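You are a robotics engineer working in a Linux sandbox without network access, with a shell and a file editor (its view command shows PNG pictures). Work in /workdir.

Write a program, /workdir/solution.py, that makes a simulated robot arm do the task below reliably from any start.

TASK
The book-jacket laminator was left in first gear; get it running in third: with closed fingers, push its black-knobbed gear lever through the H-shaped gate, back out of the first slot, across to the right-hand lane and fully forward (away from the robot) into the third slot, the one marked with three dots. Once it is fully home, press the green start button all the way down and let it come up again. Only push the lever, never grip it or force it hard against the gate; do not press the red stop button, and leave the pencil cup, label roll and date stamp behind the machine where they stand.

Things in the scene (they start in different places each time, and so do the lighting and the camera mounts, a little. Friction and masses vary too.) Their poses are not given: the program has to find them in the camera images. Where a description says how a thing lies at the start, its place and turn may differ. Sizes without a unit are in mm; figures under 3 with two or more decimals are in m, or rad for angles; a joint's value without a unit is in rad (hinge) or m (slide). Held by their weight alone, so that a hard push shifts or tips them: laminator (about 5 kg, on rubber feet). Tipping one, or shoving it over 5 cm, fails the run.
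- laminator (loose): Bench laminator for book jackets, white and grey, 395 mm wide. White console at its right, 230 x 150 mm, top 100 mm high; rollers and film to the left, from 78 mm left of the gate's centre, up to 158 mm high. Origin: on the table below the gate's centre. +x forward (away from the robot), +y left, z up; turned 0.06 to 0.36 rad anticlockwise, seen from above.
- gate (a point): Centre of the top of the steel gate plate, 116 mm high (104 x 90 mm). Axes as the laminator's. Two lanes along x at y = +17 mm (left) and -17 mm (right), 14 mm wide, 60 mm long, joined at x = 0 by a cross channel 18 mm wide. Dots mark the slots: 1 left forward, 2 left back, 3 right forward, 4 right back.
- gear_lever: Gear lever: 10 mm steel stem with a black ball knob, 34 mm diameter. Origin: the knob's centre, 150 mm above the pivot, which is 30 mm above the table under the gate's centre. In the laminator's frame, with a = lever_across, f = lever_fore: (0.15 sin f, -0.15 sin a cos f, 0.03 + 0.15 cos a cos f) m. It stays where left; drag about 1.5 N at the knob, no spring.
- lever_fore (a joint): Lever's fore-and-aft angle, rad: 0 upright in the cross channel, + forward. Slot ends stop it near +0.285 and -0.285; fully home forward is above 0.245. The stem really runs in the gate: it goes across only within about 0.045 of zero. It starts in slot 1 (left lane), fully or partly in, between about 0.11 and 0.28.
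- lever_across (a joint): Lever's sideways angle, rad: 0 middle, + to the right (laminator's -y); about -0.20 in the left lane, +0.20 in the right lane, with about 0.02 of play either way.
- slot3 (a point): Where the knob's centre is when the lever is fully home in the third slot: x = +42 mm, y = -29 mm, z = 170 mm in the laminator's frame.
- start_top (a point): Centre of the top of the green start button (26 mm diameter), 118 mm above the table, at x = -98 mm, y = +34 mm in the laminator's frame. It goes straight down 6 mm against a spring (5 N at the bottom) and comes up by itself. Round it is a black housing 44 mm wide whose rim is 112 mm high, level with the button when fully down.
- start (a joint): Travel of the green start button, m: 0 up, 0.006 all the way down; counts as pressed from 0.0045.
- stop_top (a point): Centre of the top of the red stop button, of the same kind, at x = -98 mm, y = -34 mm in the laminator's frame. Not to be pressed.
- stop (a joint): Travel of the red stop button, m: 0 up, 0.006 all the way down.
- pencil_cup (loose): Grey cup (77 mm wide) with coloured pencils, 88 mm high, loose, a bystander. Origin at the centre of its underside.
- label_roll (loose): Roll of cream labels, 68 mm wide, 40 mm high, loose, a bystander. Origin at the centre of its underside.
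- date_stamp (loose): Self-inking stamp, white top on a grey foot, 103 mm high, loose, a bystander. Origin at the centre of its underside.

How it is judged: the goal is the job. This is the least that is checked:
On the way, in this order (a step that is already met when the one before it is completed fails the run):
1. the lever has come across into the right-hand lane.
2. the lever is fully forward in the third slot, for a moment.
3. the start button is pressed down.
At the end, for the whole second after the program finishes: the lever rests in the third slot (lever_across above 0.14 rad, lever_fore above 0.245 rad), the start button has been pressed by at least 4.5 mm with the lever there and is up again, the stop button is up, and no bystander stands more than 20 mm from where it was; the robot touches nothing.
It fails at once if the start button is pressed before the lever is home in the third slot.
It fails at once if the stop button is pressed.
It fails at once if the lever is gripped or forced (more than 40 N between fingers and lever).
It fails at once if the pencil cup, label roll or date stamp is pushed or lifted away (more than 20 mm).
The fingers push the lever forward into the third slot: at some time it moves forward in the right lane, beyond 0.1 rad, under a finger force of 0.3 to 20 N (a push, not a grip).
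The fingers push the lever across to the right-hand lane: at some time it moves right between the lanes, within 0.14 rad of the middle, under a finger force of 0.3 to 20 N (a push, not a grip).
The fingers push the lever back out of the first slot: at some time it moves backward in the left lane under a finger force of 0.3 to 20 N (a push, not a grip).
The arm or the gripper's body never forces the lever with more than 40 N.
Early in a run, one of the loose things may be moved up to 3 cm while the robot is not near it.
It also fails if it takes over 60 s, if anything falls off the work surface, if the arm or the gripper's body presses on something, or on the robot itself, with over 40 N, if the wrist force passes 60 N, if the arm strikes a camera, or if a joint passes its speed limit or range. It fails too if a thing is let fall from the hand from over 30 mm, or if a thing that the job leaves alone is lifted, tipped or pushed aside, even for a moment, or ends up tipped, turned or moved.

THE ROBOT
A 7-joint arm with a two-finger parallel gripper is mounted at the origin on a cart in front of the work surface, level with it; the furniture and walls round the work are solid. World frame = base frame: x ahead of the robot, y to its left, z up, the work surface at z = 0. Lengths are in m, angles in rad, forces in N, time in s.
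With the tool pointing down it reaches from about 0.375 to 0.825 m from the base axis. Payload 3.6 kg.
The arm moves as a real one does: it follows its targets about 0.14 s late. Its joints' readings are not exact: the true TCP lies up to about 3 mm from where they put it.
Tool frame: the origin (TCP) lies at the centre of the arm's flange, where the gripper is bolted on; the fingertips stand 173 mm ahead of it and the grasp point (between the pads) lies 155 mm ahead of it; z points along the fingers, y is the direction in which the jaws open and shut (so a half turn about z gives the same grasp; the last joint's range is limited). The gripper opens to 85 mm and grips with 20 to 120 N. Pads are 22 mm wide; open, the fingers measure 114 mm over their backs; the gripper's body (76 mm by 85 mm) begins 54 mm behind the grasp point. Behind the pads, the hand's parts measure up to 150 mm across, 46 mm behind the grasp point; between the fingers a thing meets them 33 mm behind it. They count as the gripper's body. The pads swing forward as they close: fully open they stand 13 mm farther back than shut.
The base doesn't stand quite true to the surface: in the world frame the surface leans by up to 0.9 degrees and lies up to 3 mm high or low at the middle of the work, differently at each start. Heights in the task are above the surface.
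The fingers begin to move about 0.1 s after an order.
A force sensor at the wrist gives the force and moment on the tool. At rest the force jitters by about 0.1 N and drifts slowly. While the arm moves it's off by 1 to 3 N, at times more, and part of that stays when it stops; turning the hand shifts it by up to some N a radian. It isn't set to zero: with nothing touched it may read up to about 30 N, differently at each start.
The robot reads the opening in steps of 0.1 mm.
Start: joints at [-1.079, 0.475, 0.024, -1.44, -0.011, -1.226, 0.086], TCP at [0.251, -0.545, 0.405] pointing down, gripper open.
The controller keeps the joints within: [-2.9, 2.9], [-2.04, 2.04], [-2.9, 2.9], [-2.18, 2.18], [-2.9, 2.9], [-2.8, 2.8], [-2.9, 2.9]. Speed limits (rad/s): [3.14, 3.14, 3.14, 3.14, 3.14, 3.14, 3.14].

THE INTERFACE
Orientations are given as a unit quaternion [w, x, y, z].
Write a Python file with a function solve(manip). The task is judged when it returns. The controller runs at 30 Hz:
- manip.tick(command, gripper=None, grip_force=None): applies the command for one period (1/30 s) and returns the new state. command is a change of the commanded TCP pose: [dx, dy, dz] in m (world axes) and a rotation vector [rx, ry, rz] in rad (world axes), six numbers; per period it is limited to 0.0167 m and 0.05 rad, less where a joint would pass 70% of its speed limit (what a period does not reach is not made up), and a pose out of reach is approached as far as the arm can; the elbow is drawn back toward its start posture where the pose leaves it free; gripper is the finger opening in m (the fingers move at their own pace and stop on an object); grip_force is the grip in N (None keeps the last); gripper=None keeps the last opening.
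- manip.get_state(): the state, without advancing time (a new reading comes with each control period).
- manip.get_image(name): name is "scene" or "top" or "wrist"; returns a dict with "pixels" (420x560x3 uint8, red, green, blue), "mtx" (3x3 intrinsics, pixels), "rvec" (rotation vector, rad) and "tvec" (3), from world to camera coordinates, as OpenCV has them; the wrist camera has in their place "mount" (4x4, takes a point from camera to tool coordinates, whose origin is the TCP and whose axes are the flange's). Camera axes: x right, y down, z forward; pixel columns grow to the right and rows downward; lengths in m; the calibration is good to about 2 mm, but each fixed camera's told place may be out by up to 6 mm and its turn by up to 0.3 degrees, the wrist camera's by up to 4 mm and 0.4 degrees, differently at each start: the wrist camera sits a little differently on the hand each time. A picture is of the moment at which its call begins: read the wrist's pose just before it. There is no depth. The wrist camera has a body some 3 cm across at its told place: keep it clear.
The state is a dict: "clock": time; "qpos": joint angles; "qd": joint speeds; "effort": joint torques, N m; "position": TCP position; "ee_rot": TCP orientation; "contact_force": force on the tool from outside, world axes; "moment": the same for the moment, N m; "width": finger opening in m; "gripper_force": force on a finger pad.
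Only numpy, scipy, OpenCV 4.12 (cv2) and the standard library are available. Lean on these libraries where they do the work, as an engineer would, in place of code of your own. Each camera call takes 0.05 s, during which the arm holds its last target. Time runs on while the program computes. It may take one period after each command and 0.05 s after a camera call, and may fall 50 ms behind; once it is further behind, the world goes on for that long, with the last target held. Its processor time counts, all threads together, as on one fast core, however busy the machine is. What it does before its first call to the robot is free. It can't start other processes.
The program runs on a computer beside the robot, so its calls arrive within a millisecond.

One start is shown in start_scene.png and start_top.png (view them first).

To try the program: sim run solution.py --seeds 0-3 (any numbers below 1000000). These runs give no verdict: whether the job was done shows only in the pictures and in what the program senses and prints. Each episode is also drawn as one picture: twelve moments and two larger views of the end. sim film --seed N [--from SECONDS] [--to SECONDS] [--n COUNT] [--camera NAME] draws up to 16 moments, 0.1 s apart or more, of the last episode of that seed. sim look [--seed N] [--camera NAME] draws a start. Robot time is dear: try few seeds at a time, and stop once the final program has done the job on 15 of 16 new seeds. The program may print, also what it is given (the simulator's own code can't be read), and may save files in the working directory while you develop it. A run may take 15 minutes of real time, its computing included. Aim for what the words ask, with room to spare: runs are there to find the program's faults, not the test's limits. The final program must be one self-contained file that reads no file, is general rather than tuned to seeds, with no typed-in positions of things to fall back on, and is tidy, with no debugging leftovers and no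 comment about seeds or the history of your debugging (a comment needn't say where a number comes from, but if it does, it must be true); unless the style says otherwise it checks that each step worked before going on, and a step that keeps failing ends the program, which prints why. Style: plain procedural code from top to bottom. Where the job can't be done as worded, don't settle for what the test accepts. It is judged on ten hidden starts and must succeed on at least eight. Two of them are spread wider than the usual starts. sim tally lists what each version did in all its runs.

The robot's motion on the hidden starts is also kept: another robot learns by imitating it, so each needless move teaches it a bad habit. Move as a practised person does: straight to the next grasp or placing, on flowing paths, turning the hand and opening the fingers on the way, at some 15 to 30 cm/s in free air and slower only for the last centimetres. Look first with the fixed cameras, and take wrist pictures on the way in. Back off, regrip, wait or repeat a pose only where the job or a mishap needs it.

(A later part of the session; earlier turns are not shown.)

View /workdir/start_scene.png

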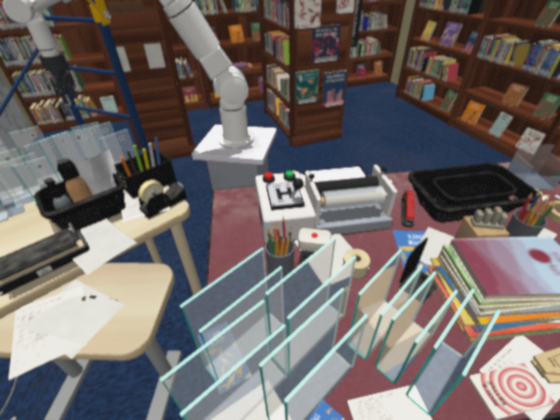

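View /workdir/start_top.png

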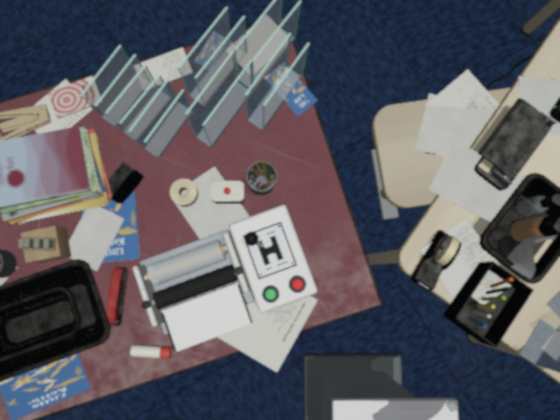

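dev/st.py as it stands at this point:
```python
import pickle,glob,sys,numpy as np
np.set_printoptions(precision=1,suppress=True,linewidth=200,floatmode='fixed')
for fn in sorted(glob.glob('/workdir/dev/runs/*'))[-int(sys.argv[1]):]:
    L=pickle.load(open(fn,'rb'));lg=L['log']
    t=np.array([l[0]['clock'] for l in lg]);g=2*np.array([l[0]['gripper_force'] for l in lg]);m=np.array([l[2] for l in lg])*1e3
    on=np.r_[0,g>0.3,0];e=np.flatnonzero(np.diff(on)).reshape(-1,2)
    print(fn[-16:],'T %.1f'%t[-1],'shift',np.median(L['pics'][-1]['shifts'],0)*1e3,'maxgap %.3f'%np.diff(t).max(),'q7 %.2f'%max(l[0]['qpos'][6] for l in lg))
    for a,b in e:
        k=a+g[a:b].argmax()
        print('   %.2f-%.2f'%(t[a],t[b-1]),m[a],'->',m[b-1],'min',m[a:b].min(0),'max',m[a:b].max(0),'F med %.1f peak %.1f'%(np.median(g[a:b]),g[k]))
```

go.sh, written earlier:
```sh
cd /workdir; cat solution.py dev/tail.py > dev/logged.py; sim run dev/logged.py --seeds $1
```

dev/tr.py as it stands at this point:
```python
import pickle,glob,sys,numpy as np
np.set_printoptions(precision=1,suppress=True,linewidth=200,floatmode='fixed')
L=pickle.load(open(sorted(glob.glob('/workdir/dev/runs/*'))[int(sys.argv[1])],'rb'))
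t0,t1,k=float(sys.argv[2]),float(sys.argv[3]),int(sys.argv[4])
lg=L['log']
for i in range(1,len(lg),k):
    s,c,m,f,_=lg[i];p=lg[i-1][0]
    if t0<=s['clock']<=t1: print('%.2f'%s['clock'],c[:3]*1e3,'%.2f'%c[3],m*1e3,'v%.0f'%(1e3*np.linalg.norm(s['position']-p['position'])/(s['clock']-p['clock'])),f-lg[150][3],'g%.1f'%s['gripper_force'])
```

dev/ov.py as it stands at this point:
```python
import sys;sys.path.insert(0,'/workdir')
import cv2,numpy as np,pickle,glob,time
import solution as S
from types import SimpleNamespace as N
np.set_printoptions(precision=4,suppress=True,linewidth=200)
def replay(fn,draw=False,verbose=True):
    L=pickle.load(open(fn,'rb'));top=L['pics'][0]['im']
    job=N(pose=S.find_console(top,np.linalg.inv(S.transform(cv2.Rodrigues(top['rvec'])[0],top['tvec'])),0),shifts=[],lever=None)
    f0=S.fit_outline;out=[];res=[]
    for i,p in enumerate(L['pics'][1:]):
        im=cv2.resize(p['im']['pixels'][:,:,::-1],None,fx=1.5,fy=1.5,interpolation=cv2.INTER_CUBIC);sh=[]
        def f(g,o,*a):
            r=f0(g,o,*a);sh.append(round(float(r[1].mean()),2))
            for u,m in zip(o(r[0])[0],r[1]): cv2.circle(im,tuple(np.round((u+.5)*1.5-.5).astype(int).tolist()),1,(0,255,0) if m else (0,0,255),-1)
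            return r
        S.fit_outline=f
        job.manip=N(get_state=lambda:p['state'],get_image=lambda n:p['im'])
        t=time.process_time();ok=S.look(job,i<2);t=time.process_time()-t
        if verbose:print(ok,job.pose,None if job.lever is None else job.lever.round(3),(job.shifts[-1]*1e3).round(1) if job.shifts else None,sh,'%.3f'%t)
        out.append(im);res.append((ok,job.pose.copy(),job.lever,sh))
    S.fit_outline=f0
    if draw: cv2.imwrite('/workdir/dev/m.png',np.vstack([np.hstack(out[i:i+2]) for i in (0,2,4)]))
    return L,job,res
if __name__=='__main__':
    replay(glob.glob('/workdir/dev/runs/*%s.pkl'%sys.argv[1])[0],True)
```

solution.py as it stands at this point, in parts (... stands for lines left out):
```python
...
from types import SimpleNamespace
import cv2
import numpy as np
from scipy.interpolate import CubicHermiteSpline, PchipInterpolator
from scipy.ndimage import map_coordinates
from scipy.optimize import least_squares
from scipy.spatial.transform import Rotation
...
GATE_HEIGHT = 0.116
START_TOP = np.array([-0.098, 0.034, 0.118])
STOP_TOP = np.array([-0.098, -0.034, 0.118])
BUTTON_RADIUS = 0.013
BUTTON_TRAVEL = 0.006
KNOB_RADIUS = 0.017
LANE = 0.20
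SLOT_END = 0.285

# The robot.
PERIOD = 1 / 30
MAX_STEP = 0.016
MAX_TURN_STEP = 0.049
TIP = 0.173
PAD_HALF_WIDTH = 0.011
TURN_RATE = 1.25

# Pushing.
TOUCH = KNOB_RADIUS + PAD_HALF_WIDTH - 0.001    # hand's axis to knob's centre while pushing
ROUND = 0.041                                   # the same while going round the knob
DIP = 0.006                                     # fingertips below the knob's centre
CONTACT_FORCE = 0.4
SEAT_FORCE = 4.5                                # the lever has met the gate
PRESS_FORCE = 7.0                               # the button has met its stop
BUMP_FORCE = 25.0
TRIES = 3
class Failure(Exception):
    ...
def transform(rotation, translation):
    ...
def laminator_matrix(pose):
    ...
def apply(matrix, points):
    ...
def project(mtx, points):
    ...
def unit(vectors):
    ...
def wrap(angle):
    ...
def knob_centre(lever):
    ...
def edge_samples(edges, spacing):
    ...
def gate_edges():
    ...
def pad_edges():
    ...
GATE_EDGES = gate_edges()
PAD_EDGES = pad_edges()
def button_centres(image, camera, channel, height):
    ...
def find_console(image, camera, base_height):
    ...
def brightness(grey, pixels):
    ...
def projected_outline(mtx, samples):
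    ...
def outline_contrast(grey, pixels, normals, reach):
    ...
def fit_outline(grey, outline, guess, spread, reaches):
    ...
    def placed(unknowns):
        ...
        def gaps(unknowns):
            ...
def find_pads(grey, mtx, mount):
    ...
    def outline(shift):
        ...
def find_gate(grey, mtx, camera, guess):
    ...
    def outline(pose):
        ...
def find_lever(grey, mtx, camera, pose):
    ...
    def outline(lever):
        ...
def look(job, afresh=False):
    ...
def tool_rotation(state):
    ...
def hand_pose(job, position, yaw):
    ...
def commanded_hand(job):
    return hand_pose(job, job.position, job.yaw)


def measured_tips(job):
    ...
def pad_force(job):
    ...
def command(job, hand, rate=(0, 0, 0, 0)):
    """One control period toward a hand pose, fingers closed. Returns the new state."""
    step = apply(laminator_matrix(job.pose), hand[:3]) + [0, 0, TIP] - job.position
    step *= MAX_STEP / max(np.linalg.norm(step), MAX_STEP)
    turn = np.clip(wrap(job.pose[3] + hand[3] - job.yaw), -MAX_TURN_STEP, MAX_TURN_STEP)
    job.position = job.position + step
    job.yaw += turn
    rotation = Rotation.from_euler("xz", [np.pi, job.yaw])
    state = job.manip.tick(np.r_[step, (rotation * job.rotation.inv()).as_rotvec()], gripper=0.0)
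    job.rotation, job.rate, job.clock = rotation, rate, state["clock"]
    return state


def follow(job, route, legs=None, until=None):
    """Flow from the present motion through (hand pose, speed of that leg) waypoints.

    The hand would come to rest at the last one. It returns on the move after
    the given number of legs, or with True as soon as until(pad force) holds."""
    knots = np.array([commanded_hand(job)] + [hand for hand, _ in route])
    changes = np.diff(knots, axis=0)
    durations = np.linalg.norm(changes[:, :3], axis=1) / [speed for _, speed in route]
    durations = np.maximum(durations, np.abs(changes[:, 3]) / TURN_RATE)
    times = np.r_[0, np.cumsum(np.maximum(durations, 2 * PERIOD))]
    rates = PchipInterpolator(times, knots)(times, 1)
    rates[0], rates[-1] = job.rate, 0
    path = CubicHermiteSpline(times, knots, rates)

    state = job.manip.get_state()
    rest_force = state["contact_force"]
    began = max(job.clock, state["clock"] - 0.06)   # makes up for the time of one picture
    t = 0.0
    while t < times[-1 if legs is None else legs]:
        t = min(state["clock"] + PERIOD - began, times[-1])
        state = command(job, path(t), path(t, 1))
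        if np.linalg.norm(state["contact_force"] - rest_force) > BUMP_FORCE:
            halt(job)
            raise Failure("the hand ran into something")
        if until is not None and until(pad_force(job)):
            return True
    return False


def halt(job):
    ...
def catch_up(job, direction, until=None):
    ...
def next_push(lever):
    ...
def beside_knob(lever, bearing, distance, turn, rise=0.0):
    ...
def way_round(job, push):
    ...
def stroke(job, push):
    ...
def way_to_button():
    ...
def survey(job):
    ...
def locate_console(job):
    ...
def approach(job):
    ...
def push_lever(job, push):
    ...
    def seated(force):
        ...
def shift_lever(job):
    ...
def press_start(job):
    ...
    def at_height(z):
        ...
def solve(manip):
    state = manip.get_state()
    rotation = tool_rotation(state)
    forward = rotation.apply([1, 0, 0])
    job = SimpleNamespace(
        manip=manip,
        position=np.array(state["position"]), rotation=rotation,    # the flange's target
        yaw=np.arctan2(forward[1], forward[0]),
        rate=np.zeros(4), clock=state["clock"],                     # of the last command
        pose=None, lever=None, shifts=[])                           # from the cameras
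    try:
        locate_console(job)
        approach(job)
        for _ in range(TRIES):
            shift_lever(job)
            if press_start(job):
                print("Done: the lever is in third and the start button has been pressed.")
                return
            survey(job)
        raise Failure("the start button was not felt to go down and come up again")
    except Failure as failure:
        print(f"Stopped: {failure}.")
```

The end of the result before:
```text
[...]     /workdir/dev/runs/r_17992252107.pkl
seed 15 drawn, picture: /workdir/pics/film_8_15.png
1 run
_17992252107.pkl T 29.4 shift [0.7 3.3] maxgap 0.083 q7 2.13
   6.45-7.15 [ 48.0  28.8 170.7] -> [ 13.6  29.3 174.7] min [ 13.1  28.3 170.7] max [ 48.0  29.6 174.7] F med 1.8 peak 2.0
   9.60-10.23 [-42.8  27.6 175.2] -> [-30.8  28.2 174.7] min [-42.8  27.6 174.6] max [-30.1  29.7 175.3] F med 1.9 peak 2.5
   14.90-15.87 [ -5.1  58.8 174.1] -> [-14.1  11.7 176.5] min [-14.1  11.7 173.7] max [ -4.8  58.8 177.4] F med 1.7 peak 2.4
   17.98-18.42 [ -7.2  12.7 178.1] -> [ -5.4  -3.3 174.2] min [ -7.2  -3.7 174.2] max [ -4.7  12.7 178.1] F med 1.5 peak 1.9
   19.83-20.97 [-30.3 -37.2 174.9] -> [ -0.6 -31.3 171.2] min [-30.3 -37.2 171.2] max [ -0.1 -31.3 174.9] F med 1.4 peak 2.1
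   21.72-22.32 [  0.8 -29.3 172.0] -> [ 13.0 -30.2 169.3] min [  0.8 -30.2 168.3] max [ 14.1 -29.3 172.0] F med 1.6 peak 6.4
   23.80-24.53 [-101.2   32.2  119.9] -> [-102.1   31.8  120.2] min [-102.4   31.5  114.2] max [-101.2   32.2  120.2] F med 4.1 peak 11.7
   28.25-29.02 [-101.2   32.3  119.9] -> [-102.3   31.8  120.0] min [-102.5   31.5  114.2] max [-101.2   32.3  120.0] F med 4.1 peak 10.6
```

```bash
cd /workdir; python3 dev/tr.py -1 13.4 17.2 3; cat > dev/pl.py <<'E'
import pickle,glob,sys,numpy as np,cv2
from scipy.signal import lfilter
fs=sorted(glob.glob('/workdir/dev/runs/*'))[-int(sys.argv[1]):]
rows=[]
for fn in fs:
    lg=pickle.load(open(fn,'rb'))['log']
    t=np.array([l[0]['clock'] for l in lg]);P=np.array([l[0]['position'] for l in lg]);C=np.array([l[4] for l in lg]);Q=np.array([l[0]['qd'] for l in lg])
    D=np.array([np.interp(t-0.125,t,C[:,i]) for i in range(3)]).T
    E=(P-D)*1e3
    im=np.full((300,1600,3),255,np.uint8);k=1600/max(t[-1],14)
    for y in (-10,-5,0,5,10): cv2.line(im,(0,100-y*8),(1600,100-y*8),(200,200,200))
    cv2.line(im,(0,240),(1600,240),(200,200,200))
    for s in range(int(t[-1])+1): cv2.putText(im,str(s),(int(s*k),12),0,.4,(0,0,0))
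    for i,c in enumerate([(0,0,255),(0,160,0),(255,0,0)]):
        cv2.polylines(im,[np.c_[t*k,100-8*E[:,i]].astype(np.int32)],False,c)
    for i,c in zip((0,1,3),[(0,160,0),(255,0,255),(0,128,255)]):
        cv2.polylines(im,[np.c_[t*k,240-150*Q[:,i]].astype(np.int32)],False,c)
    rows.append(im)
cv2.imwrite('/workdir/dev/m.png',np.vstack(rows))
E
python3 dev/pl.py 5
```

View /workdir/dev/m.png

```text
13.47 [-86.5  28.1 231.4] -0.72 [-93.7   2.2 246.0] v193 [-0.3  0.7 -1.1] g0.0
13.57 [-82.4  43.0 224.4] -0.82 [-91.6  20.1 238.8] v192 [-0.9  0.3 -1.9] g0.0
13.67 [-75.8  54.9 217.8] -0.91 [-87.9  36.0 231.7] v169 [ 1.0  2.0 -0.7] g0.0
13.77 [-65.8  65.6 211.4] -1.00 [-81.9  49.1 225.0] v157 [ 0.5  1.3 -1.1] g0.0
13.87 [-55.0  72.8 205.2] -1.09 [-73.2  60.3 218.5] v155 [ 1.0  1.7 -0.6] g0.0
13.97 [-45.7  75.1 199.4] -1.17 [-62.8  68.7 212.2] v141 [ 0.4  2.3 -0.8] g0.0
14.07 [-36.0  76.3 193.6] -1.25 [-53.1  72.7 206.2] v116 [1.6 1.6 0.0] g0.0
14.17 [-26.7  77.2 188.2] -1.33 [-43.8  75.1 200.4] v110 [ 1.4  1.3 -0.7] g0.0
14.27 [-18.8  77.7 183.3] -1.39 [-34.9  76.9 194.9] v105 [ 1.5  1.4 -0.0] g0.0
14.37 [-13.2  77.7 179.5] -1.45 [-26.8  77.7 189.8] v90 [2.6 1.3 0.2] g0.0
14.47 [ -8.4  75.0 175.8] -1.50 [-20.4  77.8 185.5] v70 [ 1.2  0.9 -0.2] g0.0
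14.57 [ -4.5  70.2 172.6] -1.54 [-15.3  76.1 181.7] v66 [ 1.0  0.3 -0.2] g0.0
14.67 [ -2.3  64.7 170.8] -1.57 [-11.1  72.1 178.4] v67 [2.0 1.1 0.4] g0.0
14.77 [ -2.2  59.1 170.8] -1.57 [ -7.4  67.1 177.1] v62 [ 1.8 -0.0 -0.9] g0.0
14.87 [ -2.2  51.8 171.3] -1.57 [ -5.4  61.2 175.1] v76 [ 1.9  0.6 -0.1] g0.0
14.97 [ -2.2  43.6 172.0] -1.57 [ -4.9  53.8 173.7] v78 [2.6 2.8 1.5] g1.1
15.07 [ -2.2  35.3 172.8] -1.57 [ -5.0  45.3 174.4] v85 [2.5 2.5 1.3] g1.0
15.17 [ -2.2  27.9 173.5] -1.57 [ -5.1  36.8 175.6] v85 [1.6 3.3 1.3] g1.0
15.27 [ -2.2  22.3 173.8] -1.57 [ -5.2  29.0 176.6] v74 [1.4 2.6 1.1] g0.9
15.37 [ -2.2  18.7 173.8] -1.57 [ -5.3  22.8 177.2] v55 [1.8 2.3 1.5] g0.9
15.47 [ -2.2  15.8 173.6] -1.57 [ -5.4  18.5 177.4] v38 [1.3 2.1 1.8] g0.8
15.57 [ -2.2  15.0 173.5] -1.57 [ -5.4  15.4 177.3] v27 [1.4 1.9 1.2] g0.8
15.67 [ -5.8  14.4 173.4] -1.49 [ -5.6  13.9 177.1] v11 [1.7 2.2 0.6] g0.8
15.77 [-12.8  12.9 173.1] -1.34 [ -8.4  13.1 176.8] v42 [ 2.2  2.6 -0.7] g0.7
15.87 [-18.2  11.2 172.9] -1.20 [-14.1  11.7 176.5] v63 [ 1.4  2.9 -0.3] g0.2
15.97 [-23.1   8.5 172.7] -1.07 [-19.6   9.7 176.3] v57 [ 1.1 -0.2  0.4] g0.0
16.07 [-27.7   5.2 172.5] -0.95 [-24.7   7.3 176.2] v56 [0.4 1.2 0.3] g0.0
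16.17 [-31.7   1.5 172.3] -0.82 [-29.4   4.2 176.0] v56 [ 0.7  1.2 -0.5] g0.0
16.27 [-34.8  -2.3 172.1] -0.70 [-33.5   0.6 175.9] v53 [1.8 1.4 0.1] g0.0
16.37 [-37.8  -6.8 171.9] -0.57 [-37.0  -3.2 175.7] v51 [ 0.9  2.2 -1.0] g0.0
16.47 [-40.5 -11.8 171.7] -0.44 [-40.1  -7.5 175.5] v54 [ 1.8  1.6 -0.6] g0.0
16.57 [-42.2 -16.8 171.5] -0.32 [-42.8 -12.3 175.3] v55 [ 0.3  2.0 -0.4] g0.0
16.67 [-42.4 -21.7 171.3] -0.20 [-44.8 -17.2 175.2] v52 [-0.2  1.0  0.3] g0.0
16.82 [-43.9 -13.9 171.0] -0.32 [-47.1 -24.4 174.5] v36 [0.3 0.2 0.6] g0.0
16.92 [-43.7  -5.7 171.3] -0.46 [-46.3 -25.7 175.5] v34 [-0.1 -1.5 -0.1] g0.0
17.02 [-41.6   0.8 171.5] -0.61 [-47.1 -15.0 176.1] v119 [0.7 0.8 0.8] g0.0
17.12 [-38.0   6.9 171.7] -0.76 [-47.2  -4.2 176.5] v92 [0.4 3.0 0.2] g0.0
```

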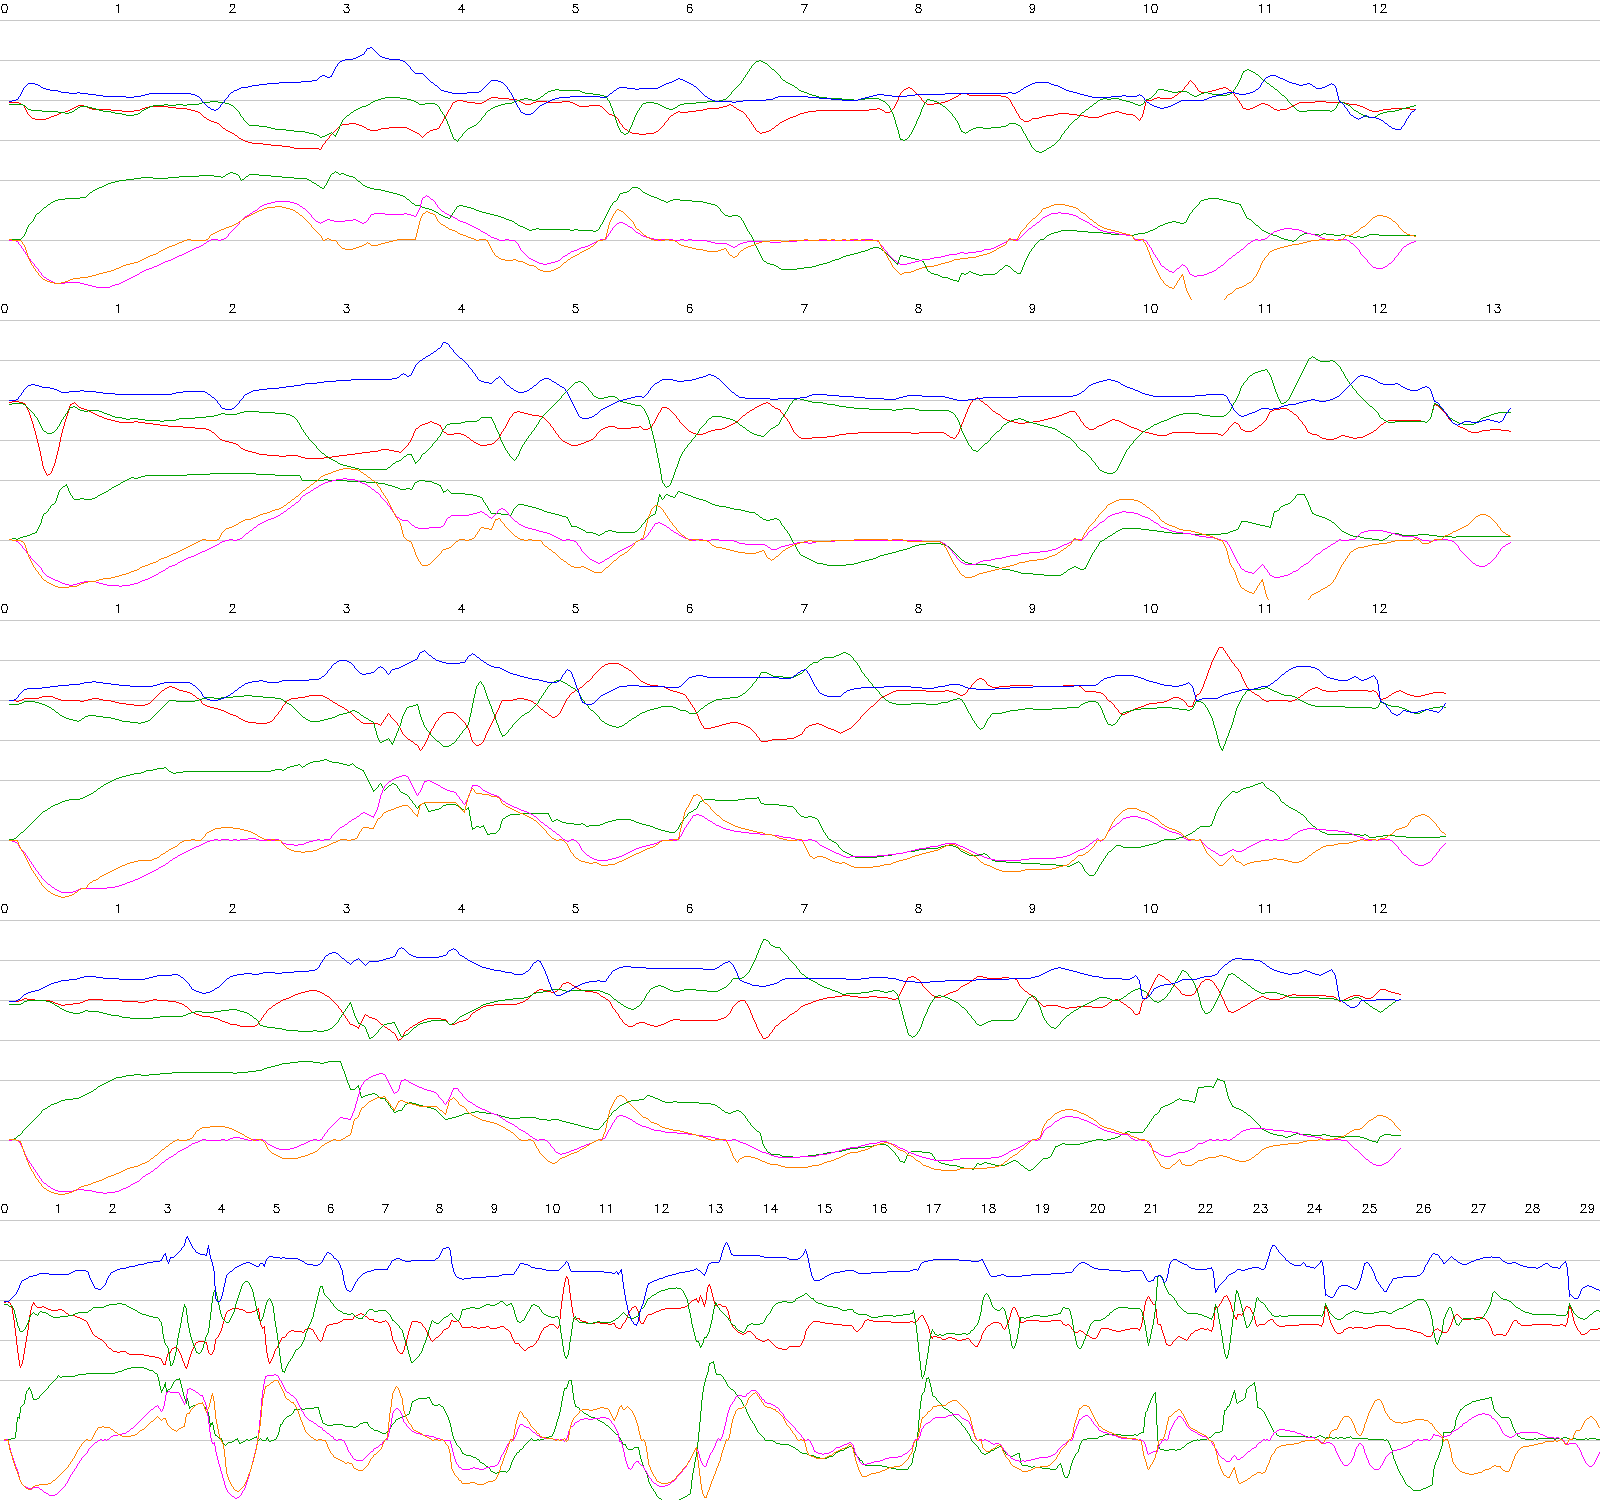

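```bash
cd /workdir; cat > dev/bias.py <<'E'
import pickle,glob,numpy as np
np.set_printoptions(precision=2,suppress=True)
Ls=[pickle.load(open(f,'rb'))['log'] for f in sorted(glob.glob('/workdir/dev/runs/*'))]
for lag in (.13,.15,.17):
  for tau in (.5,1,2,1e9):
    out=[]
    for lg in Ls:
        t=np.array([l[0]['clock'] for l in lg]);P=np.array([l[0]['position'] for l in lg]);C=np.array([l[4] for l in lg]);g=np.array([l[0]['gripper_force'] for l in lg])
        m=C[0].copy();b=np.zeros(3);B=[];E=[]
        for i in range(len(t)):
            dt=t[i]-t[i-1] if i else 1/30
            m+=(C[i]-m)*(1-np.exp(-dt/lag));B.append(b.copy());E.append(P[i]-m);b+=(P[i]-m-b)*dt/tau
        B=np.array(B);E=np.array(E)
        e=np.flatnonzero(np.diff(np.r_[0,g>.15,0])).reshape(-1,2)
        out+=[(E[k-6]-B[k-10])*1e3 for _,k in e[:3]]
    out=np.array(out);print(lag,tau,np.sqrt((out**2).mean(0)),np.abs(out).max(0))
E
python3 dev/bias.py
```

```text
0.13 0.5 [1.38 1.64 0.59] [2.23 3.13 1.56]
0.13 1 [1.13 1.71 0.79] [2.36 3.25 1.63]
0.13 2 [1.06 1.64 0.94] [2.4  3.81 1.73]
0.13 1000000000.0 [2.15 1.11 1.91] [4.38 2.09 3.86]
0.15 0.5 [1.35 1.61 0.66] [2.25 2.89 1.45]
0.15 1 [1.32 1.73 0.55] [2.58 3.56 1.29]
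0.15 2 [1.25 1.48 0.66] [2.47 3.26 1.23]
0.15 1000000000.0 [2.34 1.31 1.9 ] [5.04 2.43 3.85]
0.17 0.5 [1.46 1.83 0.89] [2.56 3.76 1.74]
0.17 1 [1.65 2.31 0.62] [2.8  3.97 1.25]
0.17 2 [1.72 2.48 0.51] [2.88 4.52 1.17]
0.17 1000000000.0 [2.61 1.61 1.88] [5.75 3.01 3.82]
```

```bash
cd /workdir; python3 - <<'E'
s=open('solution.py').read()
def rep(a,b):
    global s
    assert a in s,a
    s=s.replace(a,b)
rep('''PERIOD = 1 / 30
''','''PERIOD = 1 / 30
LAG = 0.14
''')
rep('''TURN_RATE = 1.25
''','''TURN_RATE = 1.25
TURN_ACCELERATION = 5.0
''')
rep("hand_pose(job, job.position, job.yaw)","hand_pose(job, job.position + job.offset, job.yaw)")
rep("+ [0, 0, TIP] - job.position\n","+ [0, 0, TIP] - job.offset - job.position\n")
rep('''    job.rotation, job.rate, job.clock = rotation, rate, state["clock"]
''','''
    # The arm reads a few millimetres off its target; learn that offset slowly.
    elapsed = state["clock"] - job.clock
    job.lagging += (job.position - job.lagging) * (1 - np.exp(-elapsed / LAG))
    job.offset += (state["position"] - job.lagging - job.offset) * elapsed / 2.0
    job.rotation, job.rate, job.clock = rotation, rate, state["clock"]
''')
rep('''    durations = np.maximum(durations, np.abs(changes[:, 3]) / TURN_RATE)
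    times = np.r_[0, np.cumsum(np.maximum(durations, 2 * PERIOD))]
''','''    turns = np.abs(changes[:, 3])
    turning = np.maximum(turns / TURN_RATE, np.sqrt(2 * turns / TURN_ACCELERATION))
    times = np.r_[0, np.cumsum(np.maximum(np.maximum(durations, turning), 2 * PERIOD))]
''')
rep('''        rate=np.zeros(4), clock''','''        lagging=np.array(state["position"]), offset=np.zeros(3),    # how the arm follows it
        rate=np.zeros(4), clock''')
open('solution.py','w').write(s)
E
bash dev/go.sh 100-103; python3 dev/st.py 4; cat > dev/sp.py <<'E'
import pickle,glob,sys,numpy as np,cv2
rows=[]
for fn in sorted(glob.glob('/workdir/dev/runs/*'))[-int(sys.argv[1]):]:
    lg=pickle.load(open(fn,'rb'))['log']
    t=np.array([l[0]['clock'] for l in lg]);P=np.array([l[0]['position'] for l in lg]);M=np.array([l[2] for l in lg]);C=np.array([l[1] for l in lg])
    im=np.full((360,1700,3),255,np.uint8);k=65
    for v in (0,.1,.2,.3): cv2.line(im,(0,int(350-v*900)),(950,int(350-v*900)),(200,200,200))
    v=np.linalg.norm(np.diff(P,axis=0),axis=1)/np.diff(t)
    cv2.polylines(im,[np.c_[t[1:]*k,350-900*v].astype(np.int32)],False,(0,0,0))
    cv2.polylines(im,[np.c_[t[1:]*k,350-100*np.abs(np.diff(C[:,3])/np.diff(t))].astype(np.int32)],False,(0,0,255))
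    s=t>2.6
    for A,c in ((C,(255,150,0)),(M,(0,0,0))):
        cv2.polylines(im,[np.c_[1130-A[s,1]*1700,165-A[s,0]*1700].astype(np.int32)],False,c)
    im[:,1400:]=255
    cv2.polylines(im,[np.c_[1550-P[:,1]*250,300-P[:,0]*250].astype(np.int32)],False,(0,0,0));cv2.circle(im,(1550,300),4,(0,0,0))
    rows.append(im)
cv2.imwrite('/workdir/dev/m.png',np.vstack(rows))
E
python3 dev/sp.py 4
```

View /workdir/dev/m.png

```text
seed 100: ran (14.38 s)
  peaks (forces smoothed over 0.04 s; joint_speed as a share of its limit): {'wrist_N': 12.13, 'joint_speed': 0.37}
  printed:
    look 2.85 True [ 0.5432  0.2772 -0.0123 -0.1499] [ 0.214 -0.239] [2.8 0.6] [0.8, 0.47, 0.58]
    look 3.33 True [ 0.5446  0.269  -0.0012 -0.1408] [ 0.213 -0.214] [2.9 0.4] [0.83, 0.74, 0.77]
    look 3.72 True [ 0.5454  0.2688 -0.0018 -0.1401] [ 0.21  -0.204] [3.  0.6] [0.91, 0.61, 0.85]
    look 6.57 True [ 0.5441  0.2685  0.0021 -0.1394] [-0.004 -0.204] [2.7 0.4] [1.0, 0.65, 0.56]
    look 9.35 True [ 0.5439  0.2679  0.0007 -0.1234] [0.006 0.201] [2.7 0.6] [0.8, 0.84, 0.77]
    look 11.07 True [ 0.5439  0.2688  0.0004 -0.1344] [0.285 0.205] [2.8 0.6] [0.87, 0.61, 0.65]
    Done: the lever is in third and the start button has been pressed.
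    /workdir/dev/runs/r_17992252997.pkl
seed 101: ran (14.45 s)
  peaks (forces smoothed over 0.04 s; joint_speed as a share of its limit): {'wrist_N': 15.7, 'joint_speed': 0.38}
  printed:
    look 2.88 True [ 0.4771  0.2646 -0.0044  0.3978] [ 0.262 -0.223] [ 2.5 -0.4] [0.78, 0.91, 0.71]
    look 3.27 True [ 0.4787  0.2632 -0.0023  0.3922] [ 0.259 -0.222] [ 2.1 -0.2] [1.0, 0.93, 0.94]
    look 3.68 True [ 0.4793  0.2628 -0.0028  0.387 ] [ 0.258 -0.226] [ 2.2 -0.2] [0.96, 0.76, 1.0]
    look 6.70 True [ 0.4809  0.2636 -0.0011  0.3897] [-0.007 -0.222] [ 2.1 -0.2] [0.83, 0.79, 0.92]
    look 9.42 True [ 0.4797  0.2637 -0.0027  0.3949] [-0.01   0.202] [ 2.6 -0.2] [0.85, 0.79, 0.88]
    look 10.97 True [ 0.4799  0.2633 -0.0025  0.3937] [0.277 0.206] [ 2.3 -0.4] [0.87, 0.65, 0.88]
    Done: the lever is in third and the start button has been pressed.
    /workdir/dev/runs/r_17992252930.pkl
seed 102: ran (14.52 s)
  peaks (forces smoothed over 0.04 s; joint_speed as a share of its limit): {'wrist_N': 15.99, 'joint_speed': 0.37}
  printed:
    look 3.08 True [ 0.4533  0.3328 -0.007   0.1149] [ 0.188 -0.207] [-3.2  1.2] [0.7, 0.92, 0.85]
    look 3.47 True [ 0.4539  0.332  -0.0063  0.1137] [ 0.187 -0.207] [-3.4  1.5] [0.65, 0.89, 0.94]
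    look 3.88 True [ 0.4551  0.3313 -0.0051  0.1145] [ 0.186 -0.206] [-3.1  1.5] [0.72, 0.62, 1.0]
    look 6.70 True [ 0.4564  0.3346 -0.0041  0.1145] [-0.015 -0.204] [-3.   1.3] [0.65, 0.79, 0.71]
    look 9.52 True [ 0.455   0.333  -0.0051  0.1147] [-0.016  0.192] [-4.1  1.7] [0.59, 0.82, 0.88]
    look 11.27 True [ 0.4553  0.3319 -0.0051  0.1151] [0.281 0.193] [-2.8  1.3] [0.72, 0.64, 0.92]
    Done: the lever is in third and the start button has been pressed.
    /workdir/dev/runs/r_17992252935.pkl
seed 103: ran (14.15 s)
  peaks (forces smoothed over 0.04 s; joint_speed as a share of its limit): {'wrist_N': 14.02, 'joint_speed': 0.38}
  printed:
    look 2.92 True [ 0.4957  0.2715 -0.0042  0.1932] [ 0.127 -0.202] [ 1.6 -1.5] [0.87, 0.96, 0.79]
    look 3.27 True [ 0.4962  0.271  -0.0041  0.1918] [ 0.126 -0.204] [ 1.6 -1.5] [0.87, 0.92, 0.96]
    look 3.68 True [ 0.4964  0.2706 -0.0044  0.1905] [ 0.125 -0.204] [ 1.6 -1.5] [0.89, 0.66, 0.9]
    look 6.37 True [ 0.4978  0.2719 -0.0024  0.1897] [-0.01  -0.201] [ 1.6 -1.5] [0.78, 0.84, 0.85]
    look 9.12 True [ 0.4971  0.2713 -0.0032  0.1929] [-0.011  0.193] [ 1.6 -1.5] [0.8, 0.81, 0.88]
    look 10.77 True [ 0.4973  0.2708 -0.0033  0.1923] [0.279 0.195] [ 1.6 -1.5] [0.89, 0.67, 0.81]
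    Done: the lever is in third and the start button has been pressed.
    /workdir/dev/runs/r_17992252926.pkl
seed 100 drawn, picture: /workdir/pics/film_12_100.png
seed 101 drawn, picture: /workdir/pics/film_12_101.png
seed 102 drawn, picture: /workdir/pics/film_12_102.png
seed 103 drawn, picture: /workdir/pics/film_12_103.png
4 run
_17992252926.pkl T 12.8 shift [ 1.6 -1.5] maxgap 0.083 q7 1.99
   4.70-5.27 [ 47.7  34.8 166.6] -> [ 27.4  30.5 170.6] min [ 27.2  30.5 166.6] max [ 47.7  34.8 170.6] F med 1.5 peak 2.0
   6.95-7.98 [ -2.0  56.5 170.2] -> [ -1.8  -1.4 170.3] min [ -2.0  -1.6 170.2] max [ -1.5  56.5 171.3] F med 1.6 peak 2.4
   9.67-10.57 [-28.0 -32.3 171.6] -> [ 14.8 -25.4 164.3] min [-28.0 -32.3 164.3] max [ 15.4 -25.4 171.6] F med 1.7 peak 6.9
   11.85-12.42 [-98.4  33.8 121.2] -> [-98.4  33.6 120.3] min [-98.5  33.6 115.8] max [-98.2  33.8 121.2] F med 4.7 peak 15.5
_17992252930.pkl T 13.2 shift [ 2.3 -0.2] maxgap 0.083 q7 1.80
   4.80-5.60 [ 66.6  33.6 162.5] -> [ 27.2  34.7 169.5] min [ 27.2  33.6 162.5] max [ 66.6  35.1 169.5] F med 1.9 peak 2.4
   7.25-8.32 [ -0.8  60.6 169.5] -> [ -1.1  -2.0 170.6] min [ -1.3  -2.5 169.5] max [ -0.3  60.6 171.4] F med 1.9 peak 2.8
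   9.97-10.77 [-28.5 -31.9 171.0] -> [ 13.6 -27.2 164.7] min [-28.5 -31.9 164.7] max [ 14.4 -27.2 171.0] F med 1.7 peak 7.3
   12.08-12.72 [-97.6  31.0 119.6] -> [-98.5  33.1 119.8] min [-98.5  31.0 114.2] max [-97.6  33.1 119.8] F med 5.7 peak 16.6
_17992252935.pkl T 13.2 shift [-3.2  1.4] maxgap 0.083 q7 2.19
   4.90-5.60 [ 58.4  33.7 164.4] -> [ 28.2  30.4 169.8] min [ 27.9  29.4 164.4] max [ 58.4  33.7 169.8] F med 1.5 peak 2.1
   7.42-8.42 [ -2.7  54.3 169.5] -> [ -2.0  -2.4 170.0] min [ -2.7  -3.1 169.5] max [ -0.9  54.3 171.0] F med 1.6 peak 2.4
   10.10-11.03 [-26.7 -29.4 171.2] -> [ 16.8 -27.7 164.4] min [-26.7 -29.4 164.3] max [ 17.3 -27.5 171.2] F med 1.7 peak 6.0
   12.25-12.78 [-98.2  33.8 124.8] -> [-98.5  33.3 124.6] min [-98.5  33.3 119.7] max [-98.0  33.8 124.8] F med 4.8 peak 17.6
_17992252997.pkl T 13.1 shift [2.8 0.6] maxgap 0.083 q7 2.25
   4.80-5.47 [ 59.0  31.5 164.3] -> [ 27.6  32.4 170.5] min [ 27.4  31.3 164.3] max [ 59.0  33.1 170.5] F med 1.8 peak 2.0
   7.25-8.25 [ -1.4  57.1 169.7] -> [  0.2  -2.4 170.5] min [ -1.4  -3.0 169.7] max [  1.4  57.1 171.5] F med 1.6 peak 2.4
   10.03-10.87 [-24.6 -30.1 171.5] -> [ 14.6 -28.7 164.3] min [-24.6 -30.1 164.3] max [ 15.8 -28.7 171.5] F med 1.6 peak 7.2
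   12.12-12.68 [-97.8  33.7 122.0] -> [-97.8  33.7 120.6] min [-97.9  33.5 116.7] max [-97.7  33.7 122.0] F med 4.8 peak 13.3
```

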